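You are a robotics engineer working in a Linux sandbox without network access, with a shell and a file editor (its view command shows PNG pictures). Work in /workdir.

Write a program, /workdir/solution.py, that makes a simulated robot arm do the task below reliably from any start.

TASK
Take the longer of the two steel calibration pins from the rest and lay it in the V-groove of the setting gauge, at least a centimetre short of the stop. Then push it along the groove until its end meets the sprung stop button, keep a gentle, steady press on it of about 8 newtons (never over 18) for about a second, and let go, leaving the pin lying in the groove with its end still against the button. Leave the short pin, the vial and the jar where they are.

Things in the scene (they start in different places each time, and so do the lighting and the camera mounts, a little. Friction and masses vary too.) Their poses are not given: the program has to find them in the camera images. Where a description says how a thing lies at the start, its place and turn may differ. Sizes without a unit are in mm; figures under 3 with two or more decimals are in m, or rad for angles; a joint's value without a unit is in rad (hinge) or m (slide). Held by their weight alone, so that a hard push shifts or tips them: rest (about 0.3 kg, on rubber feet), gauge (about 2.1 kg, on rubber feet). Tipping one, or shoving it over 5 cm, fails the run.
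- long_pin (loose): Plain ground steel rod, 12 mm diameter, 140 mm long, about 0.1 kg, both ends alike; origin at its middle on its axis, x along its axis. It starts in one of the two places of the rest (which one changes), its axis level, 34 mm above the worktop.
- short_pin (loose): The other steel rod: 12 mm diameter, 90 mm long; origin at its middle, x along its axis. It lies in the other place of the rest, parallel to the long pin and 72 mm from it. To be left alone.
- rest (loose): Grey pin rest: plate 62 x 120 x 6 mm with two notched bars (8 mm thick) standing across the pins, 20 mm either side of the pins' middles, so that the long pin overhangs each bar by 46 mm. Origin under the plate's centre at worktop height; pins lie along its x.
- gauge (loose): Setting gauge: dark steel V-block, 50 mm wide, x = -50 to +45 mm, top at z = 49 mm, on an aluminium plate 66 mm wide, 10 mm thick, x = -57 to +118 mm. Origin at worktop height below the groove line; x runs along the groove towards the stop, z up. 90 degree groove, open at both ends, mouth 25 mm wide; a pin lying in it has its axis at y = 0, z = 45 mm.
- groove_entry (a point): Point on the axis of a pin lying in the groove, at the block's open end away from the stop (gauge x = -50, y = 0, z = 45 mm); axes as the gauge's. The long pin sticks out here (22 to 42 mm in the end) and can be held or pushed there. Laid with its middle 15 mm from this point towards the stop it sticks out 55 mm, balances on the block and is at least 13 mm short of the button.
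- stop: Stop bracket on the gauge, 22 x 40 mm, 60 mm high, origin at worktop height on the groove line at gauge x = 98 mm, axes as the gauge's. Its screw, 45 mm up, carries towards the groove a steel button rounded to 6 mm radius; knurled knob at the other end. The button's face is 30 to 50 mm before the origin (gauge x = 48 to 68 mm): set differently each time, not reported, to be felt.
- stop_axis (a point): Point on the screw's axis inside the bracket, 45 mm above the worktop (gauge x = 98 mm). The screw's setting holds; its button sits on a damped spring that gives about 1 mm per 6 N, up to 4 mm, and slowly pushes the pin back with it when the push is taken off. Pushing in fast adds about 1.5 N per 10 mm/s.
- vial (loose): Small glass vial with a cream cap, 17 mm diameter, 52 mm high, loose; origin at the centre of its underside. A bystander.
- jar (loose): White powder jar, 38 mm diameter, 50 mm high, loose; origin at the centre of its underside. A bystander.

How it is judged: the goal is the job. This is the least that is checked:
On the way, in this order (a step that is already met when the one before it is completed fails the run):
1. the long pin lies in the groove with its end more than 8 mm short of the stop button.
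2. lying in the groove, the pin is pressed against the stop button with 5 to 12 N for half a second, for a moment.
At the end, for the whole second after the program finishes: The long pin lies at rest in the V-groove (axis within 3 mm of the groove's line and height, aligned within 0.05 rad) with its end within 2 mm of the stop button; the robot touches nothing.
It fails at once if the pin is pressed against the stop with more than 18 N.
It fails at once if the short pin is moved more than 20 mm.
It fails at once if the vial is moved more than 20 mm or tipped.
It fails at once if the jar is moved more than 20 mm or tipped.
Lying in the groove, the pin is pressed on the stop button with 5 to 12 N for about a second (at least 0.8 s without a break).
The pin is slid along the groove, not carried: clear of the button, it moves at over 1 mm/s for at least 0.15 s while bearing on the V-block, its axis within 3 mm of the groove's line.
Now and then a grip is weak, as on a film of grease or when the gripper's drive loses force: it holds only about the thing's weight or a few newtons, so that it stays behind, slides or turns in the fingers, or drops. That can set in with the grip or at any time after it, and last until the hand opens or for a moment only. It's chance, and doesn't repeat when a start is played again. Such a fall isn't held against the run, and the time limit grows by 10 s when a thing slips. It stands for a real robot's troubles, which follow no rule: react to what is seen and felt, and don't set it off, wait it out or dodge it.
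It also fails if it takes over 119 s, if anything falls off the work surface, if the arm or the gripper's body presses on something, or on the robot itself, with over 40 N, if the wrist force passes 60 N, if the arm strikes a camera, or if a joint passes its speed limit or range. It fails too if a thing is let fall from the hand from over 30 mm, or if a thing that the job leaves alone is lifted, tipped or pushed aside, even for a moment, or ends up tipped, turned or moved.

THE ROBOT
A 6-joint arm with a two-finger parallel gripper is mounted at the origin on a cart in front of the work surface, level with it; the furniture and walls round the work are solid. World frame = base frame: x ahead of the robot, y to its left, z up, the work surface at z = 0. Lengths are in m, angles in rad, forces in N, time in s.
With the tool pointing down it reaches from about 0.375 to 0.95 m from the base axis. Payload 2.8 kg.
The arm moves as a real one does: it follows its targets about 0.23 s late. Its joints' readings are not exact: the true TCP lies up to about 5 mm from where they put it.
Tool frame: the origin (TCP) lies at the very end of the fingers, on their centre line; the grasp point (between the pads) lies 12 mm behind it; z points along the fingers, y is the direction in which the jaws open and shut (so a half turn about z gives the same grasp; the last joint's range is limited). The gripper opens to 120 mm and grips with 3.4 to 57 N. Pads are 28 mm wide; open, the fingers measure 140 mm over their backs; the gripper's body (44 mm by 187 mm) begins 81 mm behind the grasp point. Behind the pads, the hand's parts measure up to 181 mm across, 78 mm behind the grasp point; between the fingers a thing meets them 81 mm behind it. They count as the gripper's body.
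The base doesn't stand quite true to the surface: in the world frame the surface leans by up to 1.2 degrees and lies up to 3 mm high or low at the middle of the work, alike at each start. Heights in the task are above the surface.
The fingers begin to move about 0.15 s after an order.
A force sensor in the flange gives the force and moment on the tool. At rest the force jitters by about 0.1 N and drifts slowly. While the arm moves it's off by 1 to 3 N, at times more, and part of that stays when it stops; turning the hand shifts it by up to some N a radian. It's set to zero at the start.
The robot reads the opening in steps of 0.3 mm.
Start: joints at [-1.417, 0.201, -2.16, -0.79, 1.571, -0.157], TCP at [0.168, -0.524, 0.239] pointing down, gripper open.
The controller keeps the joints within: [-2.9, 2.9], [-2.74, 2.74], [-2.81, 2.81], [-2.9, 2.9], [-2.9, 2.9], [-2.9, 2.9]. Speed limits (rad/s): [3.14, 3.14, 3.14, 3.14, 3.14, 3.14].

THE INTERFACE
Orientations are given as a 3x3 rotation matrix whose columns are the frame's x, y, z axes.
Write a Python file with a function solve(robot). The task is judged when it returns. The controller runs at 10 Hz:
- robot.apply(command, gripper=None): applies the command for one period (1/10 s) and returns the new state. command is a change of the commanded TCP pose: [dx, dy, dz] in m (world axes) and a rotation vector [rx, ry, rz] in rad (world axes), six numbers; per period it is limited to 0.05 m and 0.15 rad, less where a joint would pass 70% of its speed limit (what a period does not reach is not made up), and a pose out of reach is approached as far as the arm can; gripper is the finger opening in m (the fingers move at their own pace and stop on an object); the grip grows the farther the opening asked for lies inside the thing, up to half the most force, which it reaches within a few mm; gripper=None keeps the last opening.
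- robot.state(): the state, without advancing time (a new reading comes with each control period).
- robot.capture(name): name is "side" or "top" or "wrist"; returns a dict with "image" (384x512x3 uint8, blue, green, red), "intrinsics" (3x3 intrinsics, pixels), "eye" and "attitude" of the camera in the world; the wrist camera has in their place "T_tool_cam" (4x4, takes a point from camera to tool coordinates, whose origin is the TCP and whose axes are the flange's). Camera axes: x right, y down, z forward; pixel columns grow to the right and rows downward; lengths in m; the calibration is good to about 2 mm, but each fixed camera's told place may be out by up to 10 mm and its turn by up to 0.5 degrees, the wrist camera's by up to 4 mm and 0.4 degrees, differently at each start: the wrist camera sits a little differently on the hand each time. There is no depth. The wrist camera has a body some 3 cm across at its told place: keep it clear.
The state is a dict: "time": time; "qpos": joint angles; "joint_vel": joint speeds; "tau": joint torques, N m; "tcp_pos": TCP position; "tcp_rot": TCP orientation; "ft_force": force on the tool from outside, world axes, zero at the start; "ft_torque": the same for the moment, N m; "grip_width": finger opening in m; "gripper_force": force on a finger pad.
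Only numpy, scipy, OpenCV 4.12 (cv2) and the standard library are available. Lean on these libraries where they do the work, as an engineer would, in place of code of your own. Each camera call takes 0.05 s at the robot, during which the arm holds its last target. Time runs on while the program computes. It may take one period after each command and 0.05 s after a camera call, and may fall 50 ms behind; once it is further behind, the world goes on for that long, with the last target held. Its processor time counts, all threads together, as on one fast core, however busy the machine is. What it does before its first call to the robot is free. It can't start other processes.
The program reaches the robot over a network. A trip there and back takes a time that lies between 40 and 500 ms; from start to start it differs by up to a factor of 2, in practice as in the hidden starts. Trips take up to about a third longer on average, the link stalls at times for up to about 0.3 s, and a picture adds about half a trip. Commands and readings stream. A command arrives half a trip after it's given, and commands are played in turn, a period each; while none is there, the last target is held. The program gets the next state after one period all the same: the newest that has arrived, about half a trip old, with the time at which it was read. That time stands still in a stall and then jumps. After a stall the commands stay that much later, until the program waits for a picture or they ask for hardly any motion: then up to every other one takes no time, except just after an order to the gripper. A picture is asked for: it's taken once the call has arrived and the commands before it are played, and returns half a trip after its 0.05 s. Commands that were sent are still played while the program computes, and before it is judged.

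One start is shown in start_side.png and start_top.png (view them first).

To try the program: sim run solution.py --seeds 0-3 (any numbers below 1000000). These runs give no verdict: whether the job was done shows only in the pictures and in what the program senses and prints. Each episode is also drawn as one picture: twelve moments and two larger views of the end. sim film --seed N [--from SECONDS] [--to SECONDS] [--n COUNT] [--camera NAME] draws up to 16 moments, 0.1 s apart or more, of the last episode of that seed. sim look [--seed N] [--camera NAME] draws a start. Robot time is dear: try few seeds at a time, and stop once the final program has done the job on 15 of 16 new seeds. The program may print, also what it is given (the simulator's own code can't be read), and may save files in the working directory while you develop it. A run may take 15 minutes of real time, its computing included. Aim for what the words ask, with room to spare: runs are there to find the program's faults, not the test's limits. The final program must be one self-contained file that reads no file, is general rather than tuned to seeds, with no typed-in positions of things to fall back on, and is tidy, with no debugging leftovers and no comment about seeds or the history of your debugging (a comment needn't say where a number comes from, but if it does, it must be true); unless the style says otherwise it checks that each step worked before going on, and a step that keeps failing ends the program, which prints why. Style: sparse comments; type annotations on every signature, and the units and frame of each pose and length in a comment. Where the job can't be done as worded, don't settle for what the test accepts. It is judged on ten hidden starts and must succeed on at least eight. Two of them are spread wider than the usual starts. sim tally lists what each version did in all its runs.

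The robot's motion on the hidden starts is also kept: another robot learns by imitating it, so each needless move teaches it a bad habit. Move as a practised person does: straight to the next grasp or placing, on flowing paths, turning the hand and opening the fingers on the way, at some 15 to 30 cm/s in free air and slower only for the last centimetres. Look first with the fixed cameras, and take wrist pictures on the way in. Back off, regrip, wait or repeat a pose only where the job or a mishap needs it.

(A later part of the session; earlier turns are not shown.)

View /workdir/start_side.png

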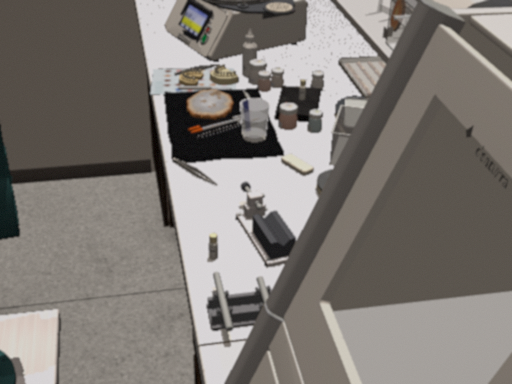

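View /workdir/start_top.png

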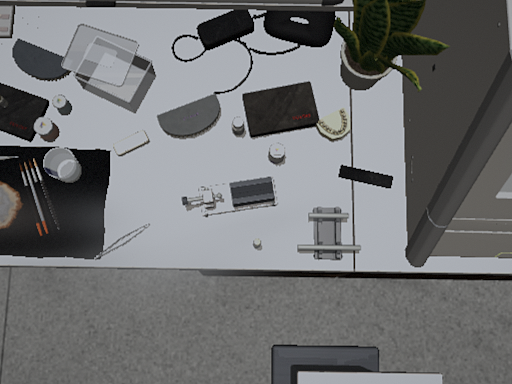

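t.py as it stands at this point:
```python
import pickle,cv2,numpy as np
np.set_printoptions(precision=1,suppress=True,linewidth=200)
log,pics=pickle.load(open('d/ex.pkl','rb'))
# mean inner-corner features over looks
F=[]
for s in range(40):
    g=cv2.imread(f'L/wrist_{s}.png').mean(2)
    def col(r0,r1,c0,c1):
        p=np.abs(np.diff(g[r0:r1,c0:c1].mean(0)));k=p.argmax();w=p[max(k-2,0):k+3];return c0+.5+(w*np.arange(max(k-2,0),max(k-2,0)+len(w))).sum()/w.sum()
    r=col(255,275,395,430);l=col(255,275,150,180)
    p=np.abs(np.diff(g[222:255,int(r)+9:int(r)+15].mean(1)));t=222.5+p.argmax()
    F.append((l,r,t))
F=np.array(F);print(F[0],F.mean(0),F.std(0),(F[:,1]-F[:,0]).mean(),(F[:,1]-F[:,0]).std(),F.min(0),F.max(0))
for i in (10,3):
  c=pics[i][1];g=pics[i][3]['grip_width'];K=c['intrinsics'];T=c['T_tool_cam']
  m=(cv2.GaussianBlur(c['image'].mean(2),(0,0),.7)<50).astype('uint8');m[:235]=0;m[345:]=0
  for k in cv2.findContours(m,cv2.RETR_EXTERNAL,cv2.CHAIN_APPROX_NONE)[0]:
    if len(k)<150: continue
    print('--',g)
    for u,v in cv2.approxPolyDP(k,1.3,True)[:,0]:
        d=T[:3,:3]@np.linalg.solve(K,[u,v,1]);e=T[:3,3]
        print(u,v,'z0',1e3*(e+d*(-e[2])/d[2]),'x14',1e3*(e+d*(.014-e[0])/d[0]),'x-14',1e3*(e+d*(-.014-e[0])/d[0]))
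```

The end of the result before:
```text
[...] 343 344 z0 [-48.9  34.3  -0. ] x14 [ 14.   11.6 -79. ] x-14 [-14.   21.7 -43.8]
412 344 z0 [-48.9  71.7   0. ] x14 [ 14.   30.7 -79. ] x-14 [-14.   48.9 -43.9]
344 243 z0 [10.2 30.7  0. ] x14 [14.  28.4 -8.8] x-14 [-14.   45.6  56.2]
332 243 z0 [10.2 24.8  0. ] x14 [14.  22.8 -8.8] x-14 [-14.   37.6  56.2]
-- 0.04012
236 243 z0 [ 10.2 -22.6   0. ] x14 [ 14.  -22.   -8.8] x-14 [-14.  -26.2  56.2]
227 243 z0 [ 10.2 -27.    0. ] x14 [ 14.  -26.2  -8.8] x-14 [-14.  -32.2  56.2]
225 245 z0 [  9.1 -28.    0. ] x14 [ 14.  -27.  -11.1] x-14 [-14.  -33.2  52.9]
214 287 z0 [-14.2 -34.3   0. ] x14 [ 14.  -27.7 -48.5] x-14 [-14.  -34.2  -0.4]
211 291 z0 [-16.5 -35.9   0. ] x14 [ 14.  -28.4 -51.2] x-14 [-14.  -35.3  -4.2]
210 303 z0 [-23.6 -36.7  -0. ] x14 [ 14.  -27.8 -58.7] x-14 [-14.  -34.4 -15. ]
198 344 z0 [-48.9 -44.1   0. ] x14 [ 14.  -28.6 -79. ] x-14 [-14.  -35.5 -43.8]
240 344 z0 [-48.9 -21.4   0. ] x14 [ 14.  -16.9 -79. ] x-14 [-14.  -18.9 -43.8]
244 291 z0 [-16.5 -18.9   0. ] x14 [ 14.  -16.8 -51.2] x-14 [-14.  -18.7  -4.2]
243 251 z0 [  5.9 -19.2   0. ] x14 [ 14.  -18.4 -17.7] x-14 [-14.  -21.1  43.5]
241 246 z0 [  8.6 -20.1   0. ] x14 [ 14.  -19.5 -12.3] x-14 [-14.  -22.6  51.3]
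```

```bash
cd /workdir; cat > vis.py <<'E'
from __future__ import annotations

from dataclasses import dataclass
from typing import Any, Callable, Optional

import cv2
import numpy as np
from scipy.interpolate import CubicSpline
from scipy.optimize import least_squares
from scipy.spatial.transform import Rotation

cv2.setNumThreads(1)

Array = np.ndarray
# Eye position -> visible edge segments (n, 2, 3); both in the model's frame, m.
Model = Callable[[Array], Array]
UP = np.array([0.0, 0.0, 1.0])

# Sizes in m; heights are above the worktop.
RADIUS = 0.006
LONG, SHORT = 0.140, 0.090
PIN_SPACING = 0.072
REST_AXIS_Z, GROOVE_AXIS_Z = 0.034, 0.045
ENTRY_X, BLOCK_END_X = -0.050, 0.045  # gauge frame
BUTTON_MIN_X, BUTTON_MAX_X = 0.048, 0.068  # gauge frame


# ---------------------------------------------------------------- geometry

def heading(yaw: float) -> Array:
    return np.array([np.cos(yaw), np.sin(yaw), 0.0])


def wrap(angle: float) -> float:
    return (angle + np.pi) % (2 * np.pi) - np.pi


@dataclass
class Pose:
    pos: Array  # m, world
    yaw: float  # rad, x axis about world z
    pitch: float = 0.0  # rad, x axis above the horizontal

    @property
    def rot(self) -> Array:
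        return Rotation.from_euler("ZY", [self.yaw, -self.pitch]).as_matrix()

    def at(self, x: float, y: float = 0.0, z: float = 0.0) -> Array:
        """World position of a point given in this frame, m."""
        return self.pos + self.rot @ [x, y, z]

    def local(self, point: Array) -> Array:
        """Position in this frame of a world point, m."""
        return (point - self.pos) @ self.rot


# ------------------------------------------------------------- edge models

def chain(points: Any) -> Array:
    points = np.asarray(points, float)
    return np.stack([points[:-1], points[1:]], axis=1)


def rod_edges(eye: Array, length: float, radius: float = RADIUS) -> Array:
    """Outline and upper end rims of a chamfered rod along x, centred on the origin."""
    toward = eye * [0, 1, 1] / np.hypot(eye[1], eye[2])
    side = np.cross([1.0, 0, 0], toward)
    half = np.array([length / 2, 0, 0])
    edges = [chain([s * radius * side - 0.97 * half, s * radius * side + 0.97 * half]) for s in (-1, 1)]
    arc = np.array([np.sin(a) * side + np.cos(a) * toward for a in np.linspace(-0.9, 0.9, 5)])
    for s in (-1, 1):
        # An end that faces the eye shows its far rim as the outline.
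        rim = -arc if s * eye[0] > length / 2 else arc
        edges.append(chain(s * (half - [0.0002, 0, 0]) + rim * (radius - 0.0005)))
    return np.concatenate(edges)


def pin_model(eye: Array) -> Array:
    return rod_edges(eye, LONG)


def pair_model(side: float) -> Model:
    """Both pins in the long pin's frame, the short one towards side * y."""
    offset = np.array([0, side * PIN_SPACING, 0])
    return lambda eye: np.concatenate([rod_edges(eye, LONG), rod_edges(eye - offset, SHORT) + offset])


def rest_model(side: float) -> Model:
    """Both pins and the rest's plate in the long pin's frame."""
    corners = [(-1, -1), (1, -1), (1, 1), (-1, 1), (-1, -1)]
    plate = chain([(a * 0.031, side * PIN_SPACING / 2 + b * 0.060, 0.006 - REST_AXIS_Z) for a, b in corners])
    return lambda eye: np.concatenate([pair_model(side)(eye), plate])


def block_model(eye: Array) -> Array:
    """The V-block in the gauge's frame."""
    top, foot, half = 0.049, 0.010, 0.025
    profile = [(-half, top), (-0.0125, top), (0, top - 0.0125), (0.0125, top), (half, top)]
    edges = []
    for s, x in ((-1, ENTRY_X), (1, BLOCK_END_X)):
        if s * (eye[0] - x) > 0:
            edges.append(chain([(x, -half, foot), (x, half, foot)]))
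        else:
            edges.append(chain([(x, y, z) for y, z in profile]))
    for s in (-1, 1):
        z = foot if s * eye[1] > half else top
        edges.append(chain([(ENTRY_X, s * half, z), (BLOCK_END_X, s * half, z)]))
    return np.concatenate(edges)


def gauge_model(eye: Array) -> Array:
    """Block, plate, bracket top and screw in the gauge's frame."""
    plate = chain([(0.045, -0.033, 0.01), (0.118, -0.033, 0.01), (0.118, 0.033, 0.01), (0.045, 0.033, 0.01)])
    bracket = chain([(0.087, -0.013, 0.06), (0.109, -0.013, 0.06), (0.109, 0.013, 0.06),
                     (0.087, 0.013, 0.06), (0.087, -0.013, 0.06)])
    screw = [chain([(0.111, y, GROOVE_AXIS_Z), (0.130, y, GROOVE_AXIS_Z)]) for y in (-0.004, 0.004)]
    return np.concatenate([block_model(eye), plate, bracket, *screw])


def disc_model(radius: float) -> Model:
    rim = chain([radius * heading(a) for a in np.linspace(0, 2 * np.pi, 17)])
    return lambda eye: rim


def finger_model(opening: float) -> Model:
    """Outline of the fingertips in the tool frame."""
    y = opening / 2
    right = np.array([[(0.007, y + 0.0007, 0), (-0.013, y + 0.0007, 0)],
                      [(0.0122, y + 0.0035, 0), (0.0122, y + 0.0075, 0)],
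                      [(0.0122, y + 0.0092, -0.002), (0.0122, y + 0.0105, -0.030)]])
    return lambda eye: np.concatenate([right, right * [1, -1, 1]])


def sample(edges: Array, step: float) -> tuple[Array, Array]:
    """Points about step m apart along the edges, and their unit tangents."""
    span = edges[:, 1] - edges[:, 0]
    length = np.linalg.norm(span, axis=1)
    counts = np.maximum(1, np.round(length / step)).astype(int)
    index = np.repeat(np.arange(len(edges)), counts)
    share = np.concatenate([(np.arange(n) + 0.5) / n for n in counts])
    return edges[index, 0] + share[:, None] * span[index], (span / length[:, None])[index]


# ------------------------------------------------------------------ vision

class View:
    """A picture with its camera's position (m) and orientation in the world."""

    def __init__(self, image: Array, intrinsics: Array, eye: Array, rot: Array) -> None:
        self.image = image.astype(np.float32)
        self.intrinsics, self.eye, self.rot = intrinsics, eye, rot

    def project(self, points: Array) -> Array:
        rays = (points - self.eye) @ self.rot @ self.intrinsics.T
        return rays[..., :2] / rays[..., 2:]

    def colours(self, pixels: Array) -> Array:
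        return cv2.remap(self.image, pixels.astype(np.float32), None, cv2.INTER_LINEAR,
                         borderMode=cv2.BORDER_REPLICATE)

    def search(self, model: Model, centre: Array, reach: Any, yaws: Array, cell: float,
               count: int = 1) -> list[tuple[float, Pose]]:
        """Best scoring level poses within reach (m, world x and y) of centre, on a grid of cell m."""
        shapes = []
        for yaw in yaws:
            pose = Pose(centre, yaw)
            points, tangents = sample(model(pose.local(self.eye)), cell)
            # Edges are carried along their sight lines into the search plane.
            rays = np.stack([points, points + 1e-4 * tangents]) @ pose.rot.T + centre - self.eye
            flat = (self.eye + rays * (centre[2] - self.eye[2]) / rays[..., 2:] - centre)[..., :2]
            along = flat[1] - flat[0]
            shapes.append((np.round(flat[0] / cell).astype(int), 2 * np.arctan2(along[:, 1], along[:, 0])))
        pad = max(np.abs(cells).max() for cells, _ in shapes)
        half = np.ceil(np.broadcast_to(reach, 2) / cell).astype(int)
        gx, gy = np.meshgrid(*(np.arange(-h - pad, h + pad + 1) * cell for h in half), indexing="ij")
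        plane = self.colours(self.project(centre + np.stack([gx, gy, 0 * gx], axis=-1)))
        plane = cv2.GaussianBlur(np.log(plane + 30), (0, 0), 0.7)
        dx, dy = (cv2.Sobel(plane, -1, a, 1 - a, scale=1 / 8) for a in (0, 1))
        # Doubled-angle edge direction: blind to polarity, and weak edges count nearly as strong ones.
        power = (dx * dx + dy * dy).mean(2) + 0.015 ** 2
        field = np.dstack([(dy * dy - dx * dx).mean(2) / power, -2 * (dx * dy).mean(2) / power])
        scores = []
        for cells, angle in shapes:
            low, high = cells.min(0), cells.max(0)
            template = np.zeros((*(high - low + 1), 2), np.float32)
            np.add.at(template, tuple((cells - low).T), np.c_[np.cos(angle), np.sin(angle)] / len(cells))
            start, stop = pad + low, pad + high + 2 * half + 1
            scores.append(cv2.matchTemplate(field[start[0]:stop[0], start[1]:stop[1]], template, cv2.TM_CCORR))
        best, turn = np.max(scores, axis=0), np.argmax(scores, axis=0)
        found = []
        for _ in range(count):
            i, j = np.unravel_index(best.argmax(), best.shape)
            pos = centre + np.array([i - half[0], j - half[1], 0]) * cell
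            found.append((float(best[i, j]), Pose(pos, float(yaws[turn[i, j]]))))
            cv2.circle(best, (int(j), int(i)), 3, -1.0, -1)
        return found

    def refine(self, model: Model, pose: Pose, slack: Any, ranges: tuple[float, ...] = (3, 2, 1.5),
               hidden: Optional[Callable[[Array], Array]] = None) -> tuple[float, Pose]:
        """Fits the model to nearby edges; returns the share of them that were found, and the pose.

        slack: how far x, y, z (m, world), yaw and pitch (rad) are expected to move.
        ranges: search distance of each round, pixels. hidden: tells which pixels are covered.
        """
        start = np.r_[pose.pos, pose.yaw, pose.pitch]
        slack = np.maximum(slack, 1e-7)
        step = 1.5 * np.linalg.norm(pose.pos - self.eye) / self.intrinsics[0, 0]
        shift, support = np.zeros(5), 0.0

        def moved(change: Array) -> Pose:
            values = start + change * slack
            return Pose(values[:3], values[3], values[4])

        for reach in ranges:
            pose = moved(shift)
            points, tangents = sample(model(pose.local(self.eye)), max(step, 0.0008))
            world = pose.pos + points @ pose.rot.T
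            pixels = self.project(world)
            along = self.project(world + 1e-4 * tangents @ pose.rot.T) - pixels
            along /= np.linalg.norm(along, axis=1, keepdims=True)
            seen = np.all((pixels > 3) & (pixels < np.array(self.image.shape[1::-1]) - 4), axis=1)
            if hidden is not None:
                seen &= ~hidden(pixels)
            if seen.sum() < 8:
                return 0.0, pose
            points, pixels, along = points[seen], pixels[seen], along[seen]
            normals = along[:, ::-1] * [-1, 1]
            offsets, clear = self.edge_offsets(pixels, along, normals, reach)
            targets = pixels + offsets[:, None] * normals

            def misfit(change: Array) -> Array:
                trial = moved(change)
                error = ((self.project(trial.pos + points @ trial.rot.T) - targets) * normals).sum(1)
                return np.r_[error[clear], change]

            fit = least_squares(misfit, shift, loss="cauchy", f_scale=0.25 * reach, max_nfev=8, diff_step=None)
            shift = fit.x
            support = float((np.abs(fit.fun[:-5]) < 0.8).sum() / len(points))
        return support, moved(shift)

    def edge_offsets(self, pixels: Array, along: Array, normals: Array, reach: float) -> tuple[Array, Array]:
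        """Distance in pixels along each normal to the most likely edge, and whether there is one."""
        steps = np.arange(-reach - 1, reach + 1.01, 0.5)
        lines = pixels[:, None] + steps[:, None] * normals[:, None]
        profile = np.mean([self.colours(lines + k * along[:, None]) for k in (-1, 0, 1)], axis=0)
        slope = np.linalg.norm(profile[:, 2:] - profile[:, :-2], axis=2)
        left, mid, right = slope[:, :-2], slope[:, 1:-1], slope[:, 2:]
        steps = steps[2:-2]
        peaks = (mid >= left) & (mid > right) & (mid > 4)
        merit = peaks * np.sqrt(mid) * np.exp(-0.5 * (steps / reach) ** 2)
        pick = np.arange(len(pixels)), merit.argmax(1)
        fine = (left - right)[pick] / np.minimum((left - 2 * mid + right)[pick], -1e-6)
        return steps[pick[1]] + 0.25 * np.clip(fine, -1, 1), peaks[pick]
E
cat > dev.py <<'E'
import pickle,glob,time,cv2,numpy as np
from vis import *
np.set_printoptions(precision=1,suppress=True,linewidth=200)
def draw(v,items,f=3,box=None):
    im=cv2.resize(v.image.astype('uint8'),None,fx=f,fy=f,interpolation=cv2.INTER_CUBIC)
    for k,(m,p) in enumerate(items):
        pts,_=sample(m(p.local(v.eye)),0.003)
        for u in v.project(p.pos+pts@p.rot.T):
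            cv2.circle(im,tuple(np.round((u+.5)*f-.5).astype(int).tolist()),1,[(0,0,255),(0,200,0),(255,0,0),(255,0,255),(0,200,255)][k%5],-1)
    return im if box is None else im[int(box[1]*f):int(box[3]*f),int(box[0]*f):int(box[2]*f)]
def mont(ims,n,name='m.png'):
    ims=ims+[ims[0]*0]*(-len(ims)%n)
    cv2.imwrite(name,np.vstack([np.hstack(ims[i:i+n]) for i in range(0,len(ims),n)]))
def ps(p): return f"{p.pos*1e3} {np.degrees(p.yaw):.1f} {np.degrees(p.pitch):.1f}"
E
cat > t.py <<'E'
from dev import *
log,pics=pickle.load(open('d/ex.pkl','rb'))
ims=[]
for i,kind in ((2,'r'),(3,'r'),(5,'r'),(6,'g'),(8,'g'),(9,'g'),(10,'r'),(10,'g')):
    _,c,_,s,_=pics[i];T=c['T_tool_cam'];K=c['intrinsics']
    fv=View(c['image'],K,T[:3,3],T[:3,:3]);fm=finger_model(s['grip_width'])
    sc,fp=fv.refine(fm,Pose(np.zeros(3),0),[.003]*3+[0,0],(9,6,3,1.5))
    print(i,'fing',round(sc,2),fp.pos*1e3,s['grip_width'])
    v=View(c['image'],K,s['tcp_pos']+s['tcp_rot']@(T[:3,3]-fp.pos),s['tcp_rot']@T[:3,:3])
    t=time.time()
    if kind=='r':
        (q,p),=v.search(rest_model(-1),np.array([.46,.16,.034]),.02,2.08+np.arange(-.1,.11,.02),.001);m=pair_model(-1)
    else:
        (q,p),=v.search(block_model,np.array([.5,.35,0]),.02,1.3+np.arange(-.1,.11,.02),.001);m=block_model
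    t1=time.time()
    sc,p2=v.refine(m,p,[.003,.003,.004,.03,.01]);print('   ',kind,round(q,2),ps(p),round(sc,2),ps(p2),t1-t,time.time()-t1)
    im=draw(v,[(m,p2)],2)
    ims.append(np.minimum(im,draw(fv,[(fm,fp)],2))[60:700,100:800])
mont(ims,3)
E
python t.py
```

View /workdir/m.png

```text
2 fing 0.89 [-1.5  1.5 -0.8] 0.12002000000000002
    r 0.58 [474. 159.  34.] 121.5 0.0 0.68 [473.4 160.8  31.9] 120.5 -0.0 0.04046273231506348 0.013092994689941406
3 fing 0.73 [-2.   1.6  1.1] 0.04012
    r 0.57 [473. 160.  34.] 120.3 0.0 0.72 [472.5 162.1  34.3] 120.4 -0.1 0.03644967079162598 0.01510000228881836
5 fing 0.78 [-2.1  1.6  1.5] 0.04012
    r 0.52 [474. 161.  34.] 120.3 0.0 0.81 [472.4 162.3  35.5] 120.5 0.1 0.03725719451904297 0.017212629318237305
6 fing 0.78 [-1.6  1.4  0.3] 0.0119
    g 0.72 [501. 368.   0.] 73.3 0.0 0.75 [501.5 367.3   1.7] 73.0 0.0 0.024570941925048828 0.011383056640625
8 fing 0.76 [-1.8  1.5  0.9] 0.029920000000000002
    g 0.86 [499. 367.   0.] 72.2 0.0 0.93 [499.6 366.    3.4] 72.9 0.0 0.027423381805419922 0.012270450592041016
9 fing 0.94 [-1.5  1.5 -0.3] 0.0799
    g 0.95 [498. 370.   0.] 73.3 0.0 0.98 [497.7 367.4   0.8] 73.3 -0.9 0.02675628662109375 0.012404441833496094
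10 fing 0.89 [-1.5  1.5 -0.9] 0.12002000000000002
    r 0.62 [471. 163.  34.] 121.5 0.0 0.78 [470.3 163.3  33.7] 120.9 0.0 0.03710126876831055 0.014167070388793945
10 fing 0.89 [-1.5  1.5 -0.9] 0.12002000000000002
    g 0.94 [499. 370.   0.] 73.3 0.0 0.91 [499.7 368.1   1.6] 73.2 0.0 0.024380207061767578 0.010860204696655273
```

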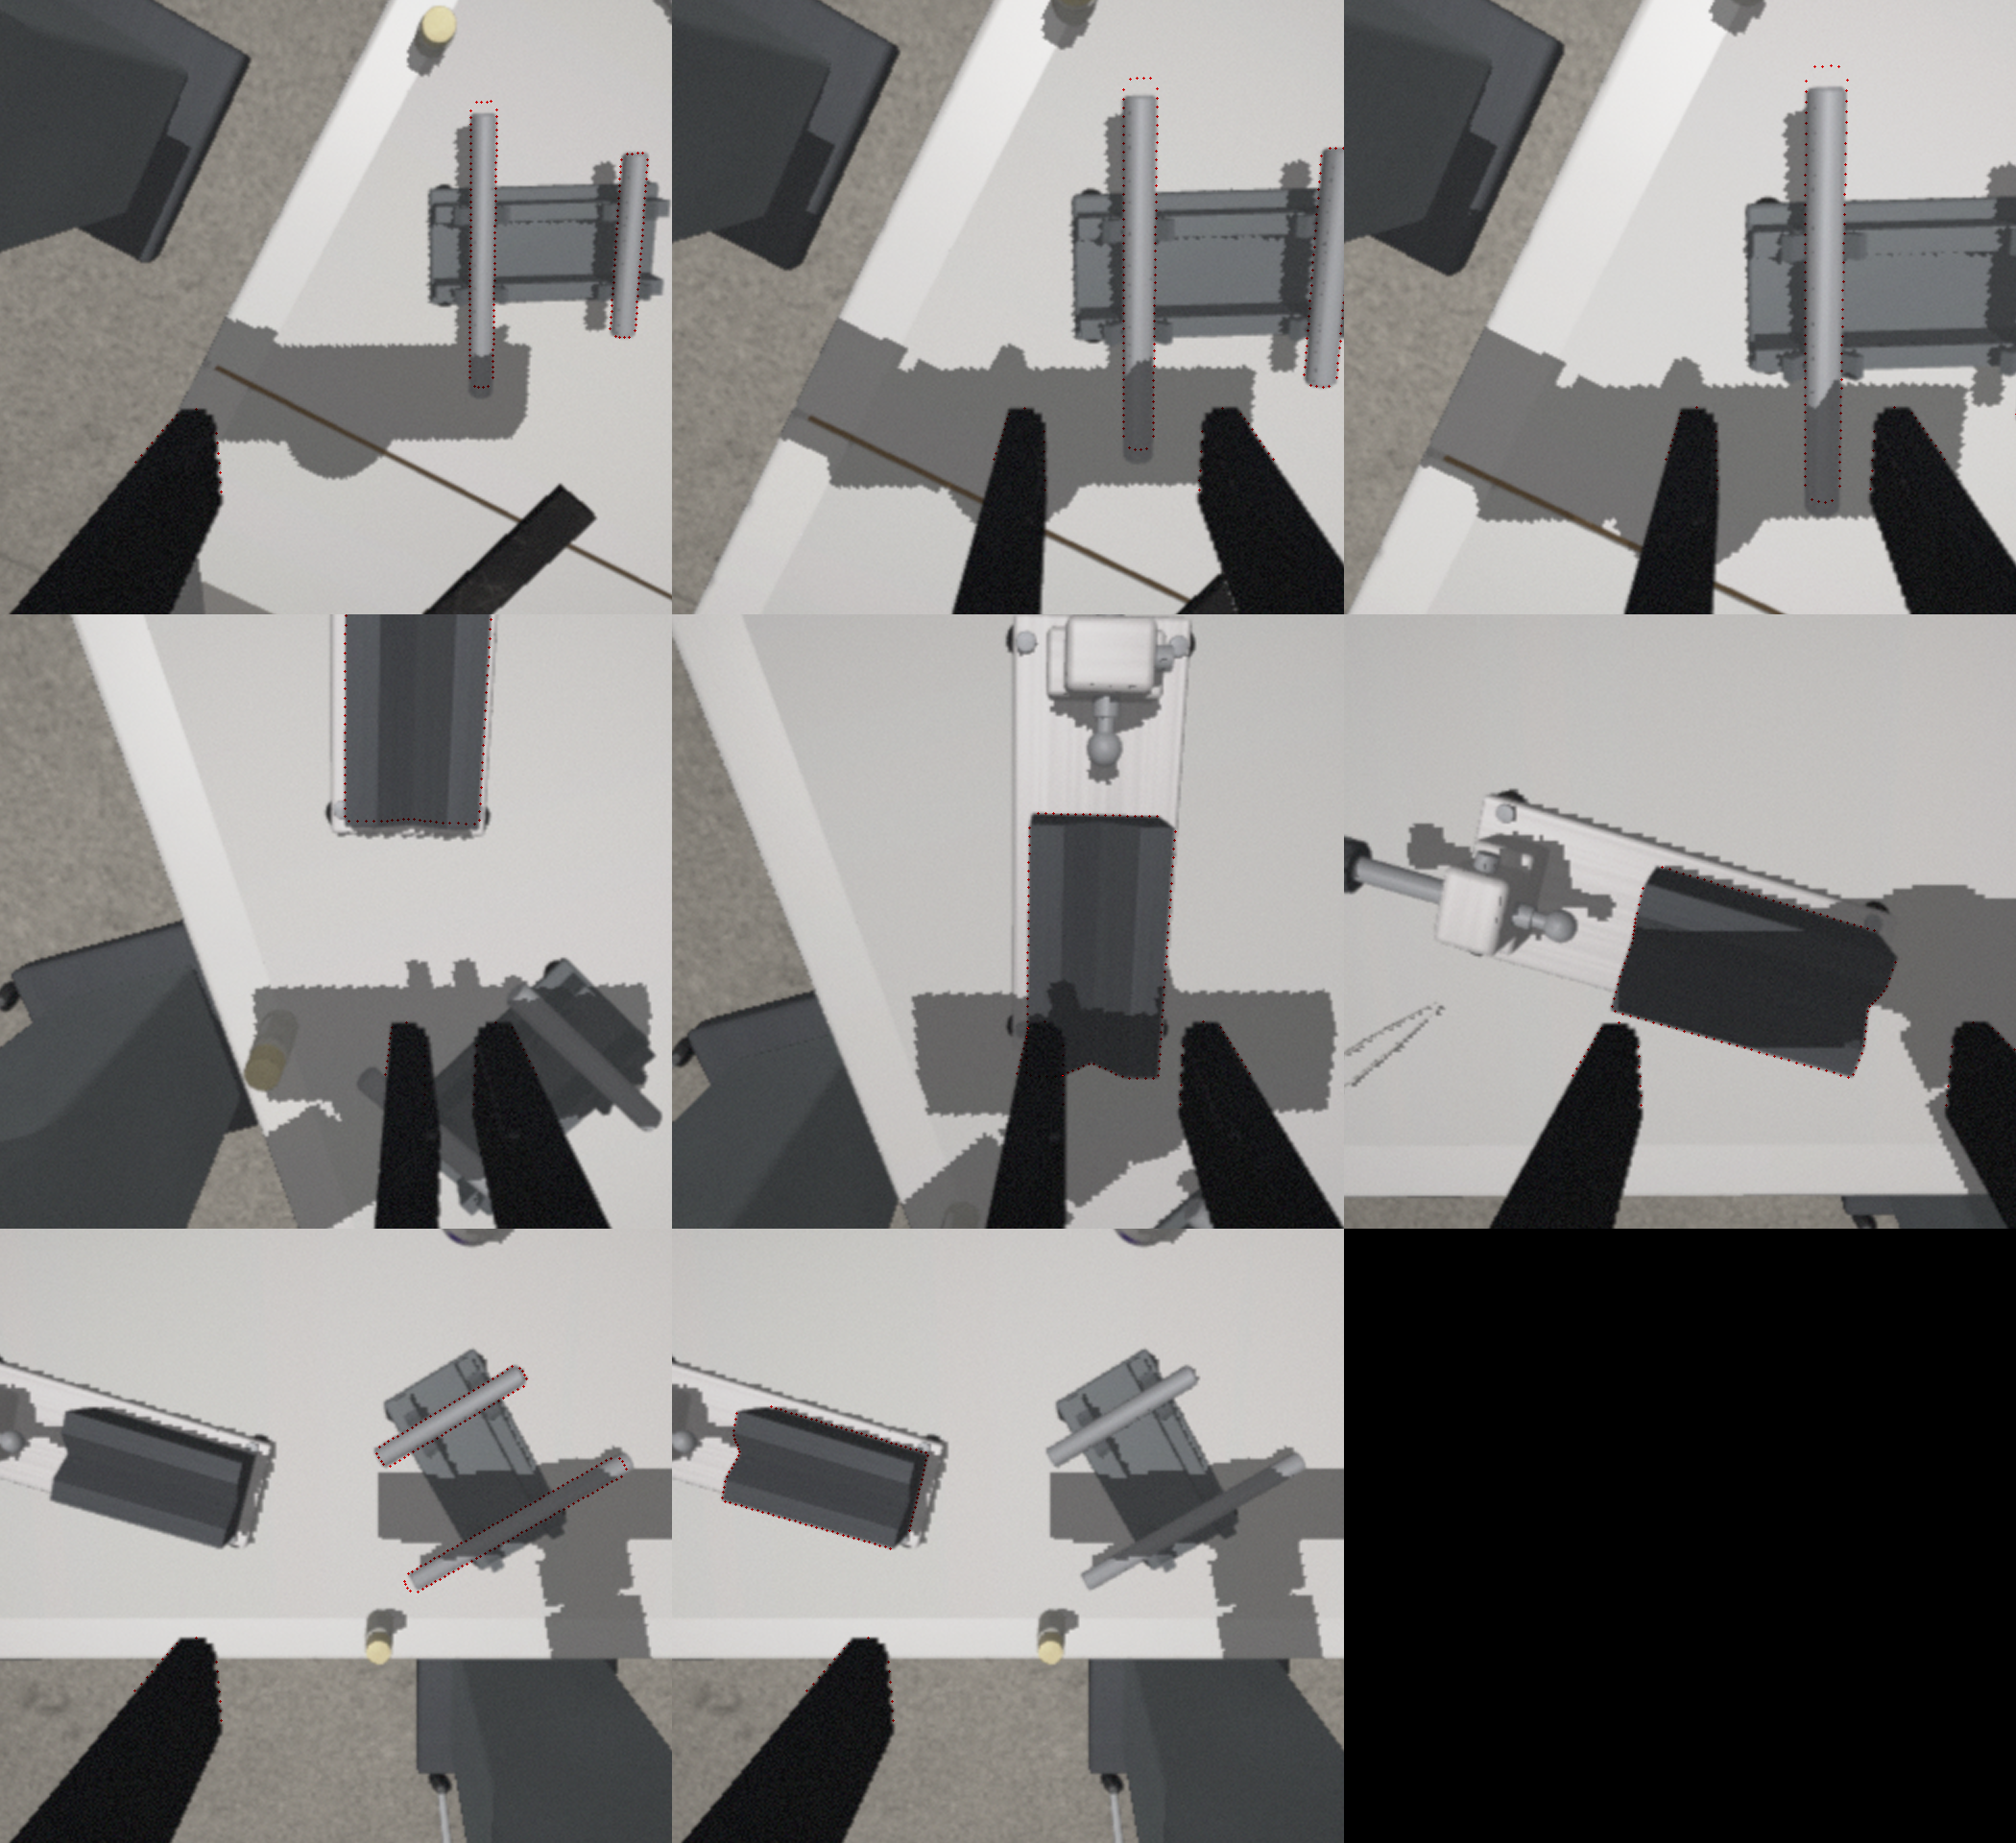

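```bash
cd /workdir; for s in $(seq 40 139); do f=$(sim look --seed $s --camera top | awk '{print $2}'); mv $f L/top_$s.png; done
sed -i 's/y + 0.0007/y + 0.00035/g; s/y + 0.0035/y + 0.003/; s/y + 0.0075/y + 0.007/; s/y + 0.0092/y + 0.0088/; s/y + 0.0105/y + 0.0102/' vis.py
cat > t2.py <<'E'
from dev import *
import sys
o=pickle.load(open(sorted(glob.glob('d/cap*'))[0],'rb'))['top']
ims=[];out={}
C=np.array([.56,.27,0]);RE=(.2,.3)
for s in range(int(sys.argv[1]),int(sys.argv[2])):
    v=View(cv2.imread(f'L/top_{s}.png'),o['intrinsics'],o['eye'],o['attitude'])
    t=time.time()
    G=v.search(gauge_model,C,RE,np.pi/2+np.arange(-1.2,1.21,.07),.003,4)
    G2=sorted([v.refine(gauge_model,p,[.005,.005,0,.05,0],(2,1.5)) for q,p in G[:2]],key=lambda a:-a[0])
    R=[]
    for side in (-1,1):
        m=rest_model(side)
        for q,p in v.search(m,C+.034*UP,RE,np.pi/2+np.arange(-1.5,1.51,.07),.003,1):
            sc,p2=v.refine(m,p,[.005,.005,0,.05,0],(2,1.5));R.append((q,sc,side,p2))
    R.sort(key=lambda a:-a[0])
    J=v.search(disc_model(.019),C+.05*UP,RE,[0],.0015,3)
    V=v.search(disc_model(.0085),C+.052*UP,RE,[0],.0015,3)
    print(s,'G',[round(q,2) for q,_ in G],round(G2[0][0],2),'R',[(round(a,2),round(b,2)) for a,b,_,_ in R],'J',[round(q,2) for q,_ in J],'V',[round(q,2) for q,_ in V],round(time.time()-t,2))
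    ims.append(draw(v,[(gauge_model,G2[0][1]),(rest_model(R[0][2]),R[0][3]),(disc_model(.019),J[0][1]),(disc_model(.0085),V[0][1])],1.6,(120,100,380,290)))
mont(ims,5)
E
python t2.py 0 30
```

View /workdir/m.png

```text
0 G [0.61, 0.47, 0.43, 0.4] 0.89 R [(0.65, 0.8), (0.49, 0.72)] J [0.56, 0.54, 0.51] V [0.81, 0.75, 0.71] 0.53
1 G [0.65, 0.52, 0.5, 0.38] 0.66 R [(0.52, 0.68), (0.41, 0.56)] J [0.57, 0.55, 0.52] V [0.73, 0.66, 0.63] 0.53
2 G [0.63, 0.47, 0.44, 0.4] 0.84 R [(0.63, 0.76), (0.51, 0.66)] J [0.56, 0.55, 0.52] V [0.81, 0.75, 0.66] 0.53
3 G [0.68, 0.54, 0.4, 0.39] 0.87 R [(0.61, 0.71), (0.46, 0.63)] J [0.62, 0.58, 0.58] V [0.73, 0.73, 0.64] 0.52
4 G [0.61, 0.45, 0.4, 0.37] 0.95 R [(0.61, 0.78), (0.44, 0.66)] J [0.61, 0.53, 0.53] V [0.71, 0.59, 0.59] 0.52
5 G [0.59, 0.47, 0.42, 0.4] 0.78 R [(0.62, 0.53), (0.47, 0.61)] J [0.64, 0.58, 0.53] V [0.66, 0.63, 0.62] 0.53
6 G [0.64, 0.55, 0.42, 0.38] 0.81 R [(0.57, 0.67), (0.44, 0.64)] J [0.59, 0.54, 0.48] V [0.72, 0.71, 0.63] 0.53
7 G [0.62, 0.51, 0.46, 0.42] 0.93 R [(0.6, 0.67), (0.44, 0.59)] J [0.57, 0.55, 0.54] V [0.74, 0.65, 0.64] 0.5
8 G [0.65, 0.5, 0.43, 0.42] 0.87 R [(0.57, 0.62), (0.43, 0.7)] J [0.6, 0.6, 0.57] V [0.71, 0.69, 0.64] 0.52
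9 G [0.64, 0.56, 0.46, 0.43] 0.9 R [(0.53, 0.8), (0.43, 0.58)] J [0.6, 0.59, 0.53] V [0.72, 0.6, 0.59] 0.52
10 G [0.66, 0.52, 0.42, 0.37] 0.78 R [(0.6, 0.74), (0.48, 0.62)] J [0.65, 0.61, 0.59] V [0.77, 0.75, 0.64] 0.5
11 G [0.65, 0.52, 0.43, 0.39] 0.79 R [(0.62, 0.8), (0.47, 0.66)] J [0.65, 0.6, 0.55] V [0.8, 0.77, 0.63] 0.53
12 G [0.59, 0.44, 0.42, 0.41] 0.79 R [(0.58, 0.76), (0.46, 0.68)] J [0.58, 0.56, 0.54] V [0.73, 0.67, 0.65] 0.53
13 G [0.63, 0.46, 0.37, 0.36] 0.95 R [(0.61, 0.67), (0.47, 0.6)] J [0.63, 0.6, 0.58] V [0.72, 0.7, 0.69] 0.51
14 G [0.66, 0.51, 0.51, 0.41] 0.89 R [(0.6, 0.77), (0.49, 0.67)] J [0.63, 0.59, 0.59] V [0.77, 0.67, 0.66] 0.5
15 G [0.66, 0.5, 0.41, 0.41] 0.93 R [(0.52, 0.69), (0.42, 0.7)] J [0.58, 0.56, 0.55] V [0.73, 0.66, 0.64] 0.51
16 G [0.63, 0.56, 0.43, 0.43] 0.86 R [(0.59, 0.74), (0.46, 0.63)] J [0.62, 0.54, 0.5] V [0.72, 0.6, 0.58] 0.51
17 G [0.6, 0.55, 0.44, 0.39] 0.87 R [(0.59, 0.56), (0.44, 0.56)] J [0.56, 0.53, 0.52] V [0.79, 0.62, 0.62] 0.49
18 G [0.72, 0.55, 0.5, 0.41] 0.89 R [(0.61, 0.72), (0.48, 0.62)] J [0.64, 0.58, 0.55] V [0.75, 0.73, 0.73] 0.49
19 G [0.67, 0.49, 0.46, 0.41] 0.84 R [(0.59, 0.75), (0.46, 0.67)] J [0.61, 0.61, 0.58] V [0.74, 0.7, 0.69] 0.48
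20 G [0.65, 0.48, 0.47, 0.45] 0.82 R [(0.62, 0.75), (0.48, 0.69)] J [0.62, 0.54, 0.52] V [0.74, 0.7, 0.62] 0.52
21 G [0.67, 0.55, 0.48, 0.39] 0.89 R [(0.51, 0.65), (0.44, 0.6)] J [0.58, 0.53, 0.53] V [0.65, 0.65, 0.64] 0.53
22 G [0.66, 0.5, 0.44, 0.44] 0.83 R [(0.61, 0.75), (0.48, 0.67)] J [0.6, 0.56, 0.5] V [0.68, 0.68, 0.67] 0.54
23 G [0.68, 0.5, 0.49, 0.39] 0.86 R [(0.58, 0.78), (0.41, 0.67)] J [0.65, 0.6, 0.59] V [0.79, 0.71, 0.62] 0.52
24 G [0.6, 0.57, 0.41, 0.39] 0.81 R [(0.47, 0.66), (0.39, 0.61)] J [0.55, 0.54, 0.54] V [0.65, 0.61, 0.59] 0.5
25 G [0.56, 0.5, 0.48, 0.4] 0.73 R [(0.62, 0.8), (0.47, 0.72)] J [0.56, 0.53, 0.52] V [0.8, 0.77, 0.66] 0.51
26 G [0.65, 0.48, 0.48, 0.41] 0.88 R [(0.63, 0.68), (0.48, 0.69)] J [0.61, 0.58, 0.57] V [0.74, 0.72, 0.72] 0.53
27 G [0.67, 0.56, 0.5, 0.41] 0.79 R [(0.56, 0.75), (0.45, 0.67)] J [0.6, 0.54, 0.51] V [0.65, 0.65, 0.64] 0.49
28 G [0.53, 0.43, 0.4, 0.39] 0.95 R [(0.59, 0.72), (0.42, 0.69)] J [0.56, 0.54, 0.53] V [0.65, 0.63, 0.6] 0.52
29 G [0.61, 0.48, 0.44, 0.42] 0.94 R [(0.6, 0.72), (0.45, 0.59)] J [0.59, 0.58, 0.52] V [0.72, 0.68, 0.61] 0.52
```

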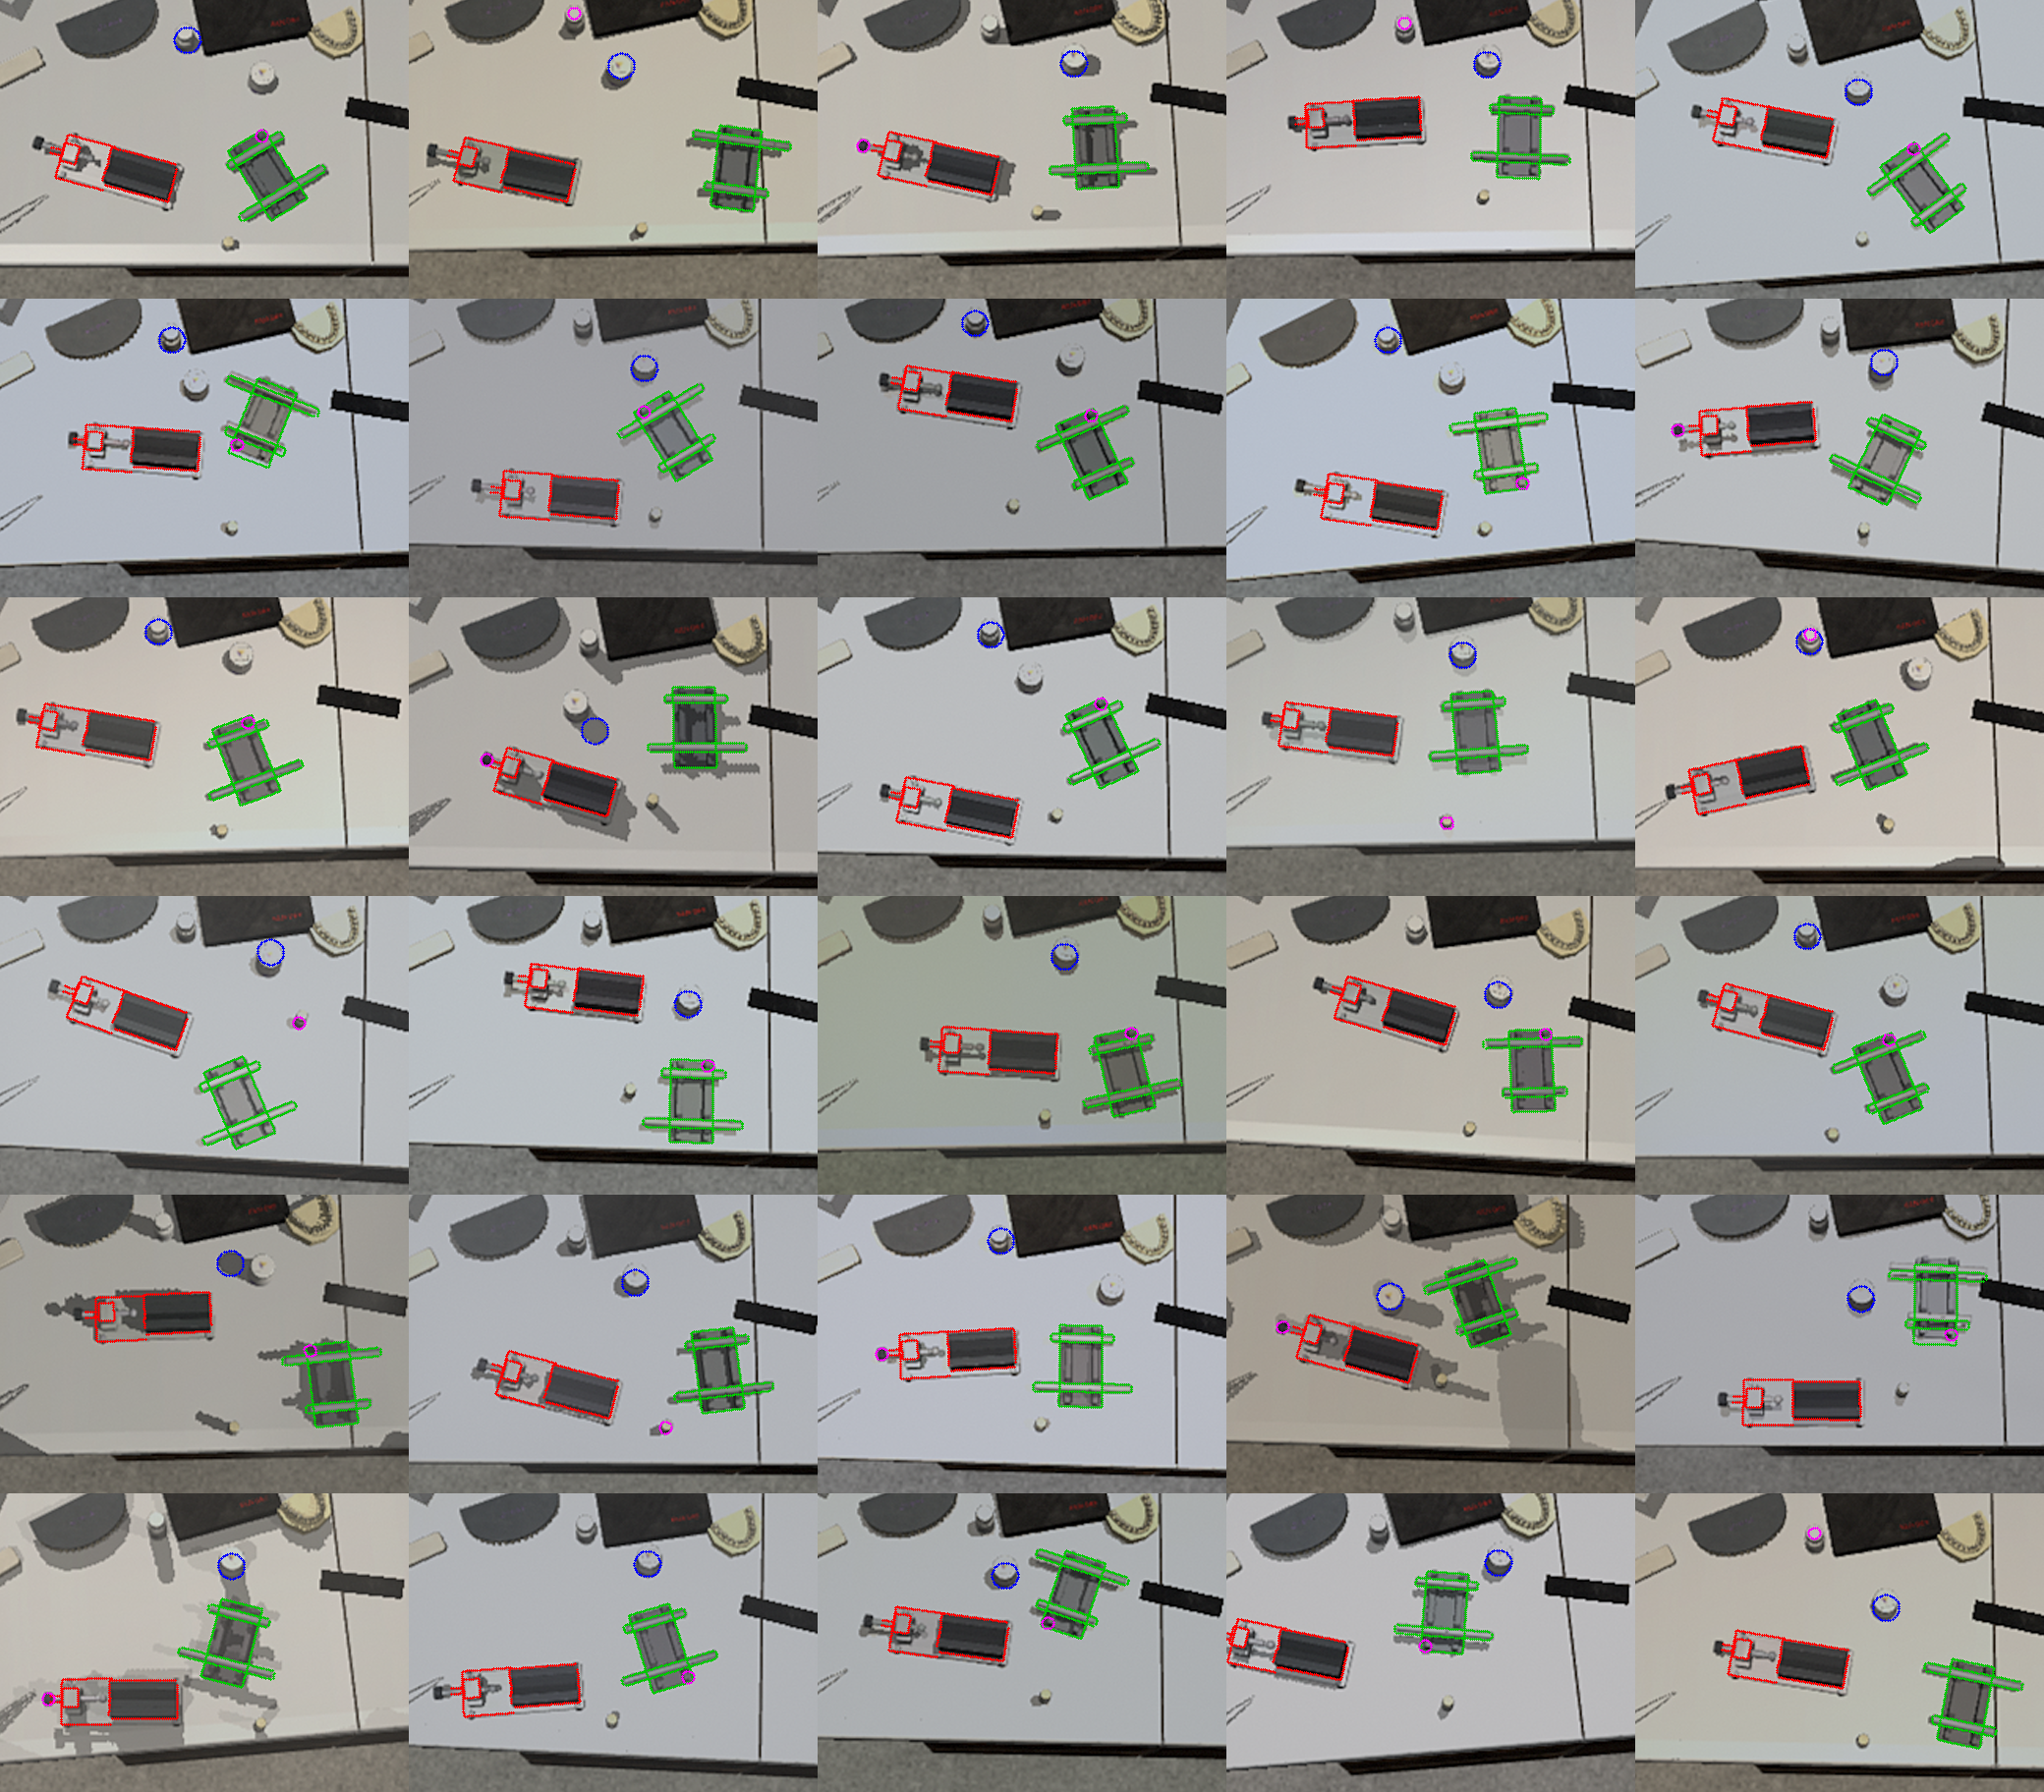

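```bash
cd /workdir; python -c "
import cv2,numpy as np
c=[cv2.resize(cv2.imread(f'L/top_{s}.png')[115:265,140:320],None,fx=3.6,fy=3.6,interpolation=cv2.INTER_CUBIC) for s in (6,11,16,20,23,24,25,32,33)]
cv2.imwrite('m.png',np.vstack([np.hstack(c[i:i+3]) for i in range(0,9,3)]))
"
```

View /workdir/m.png

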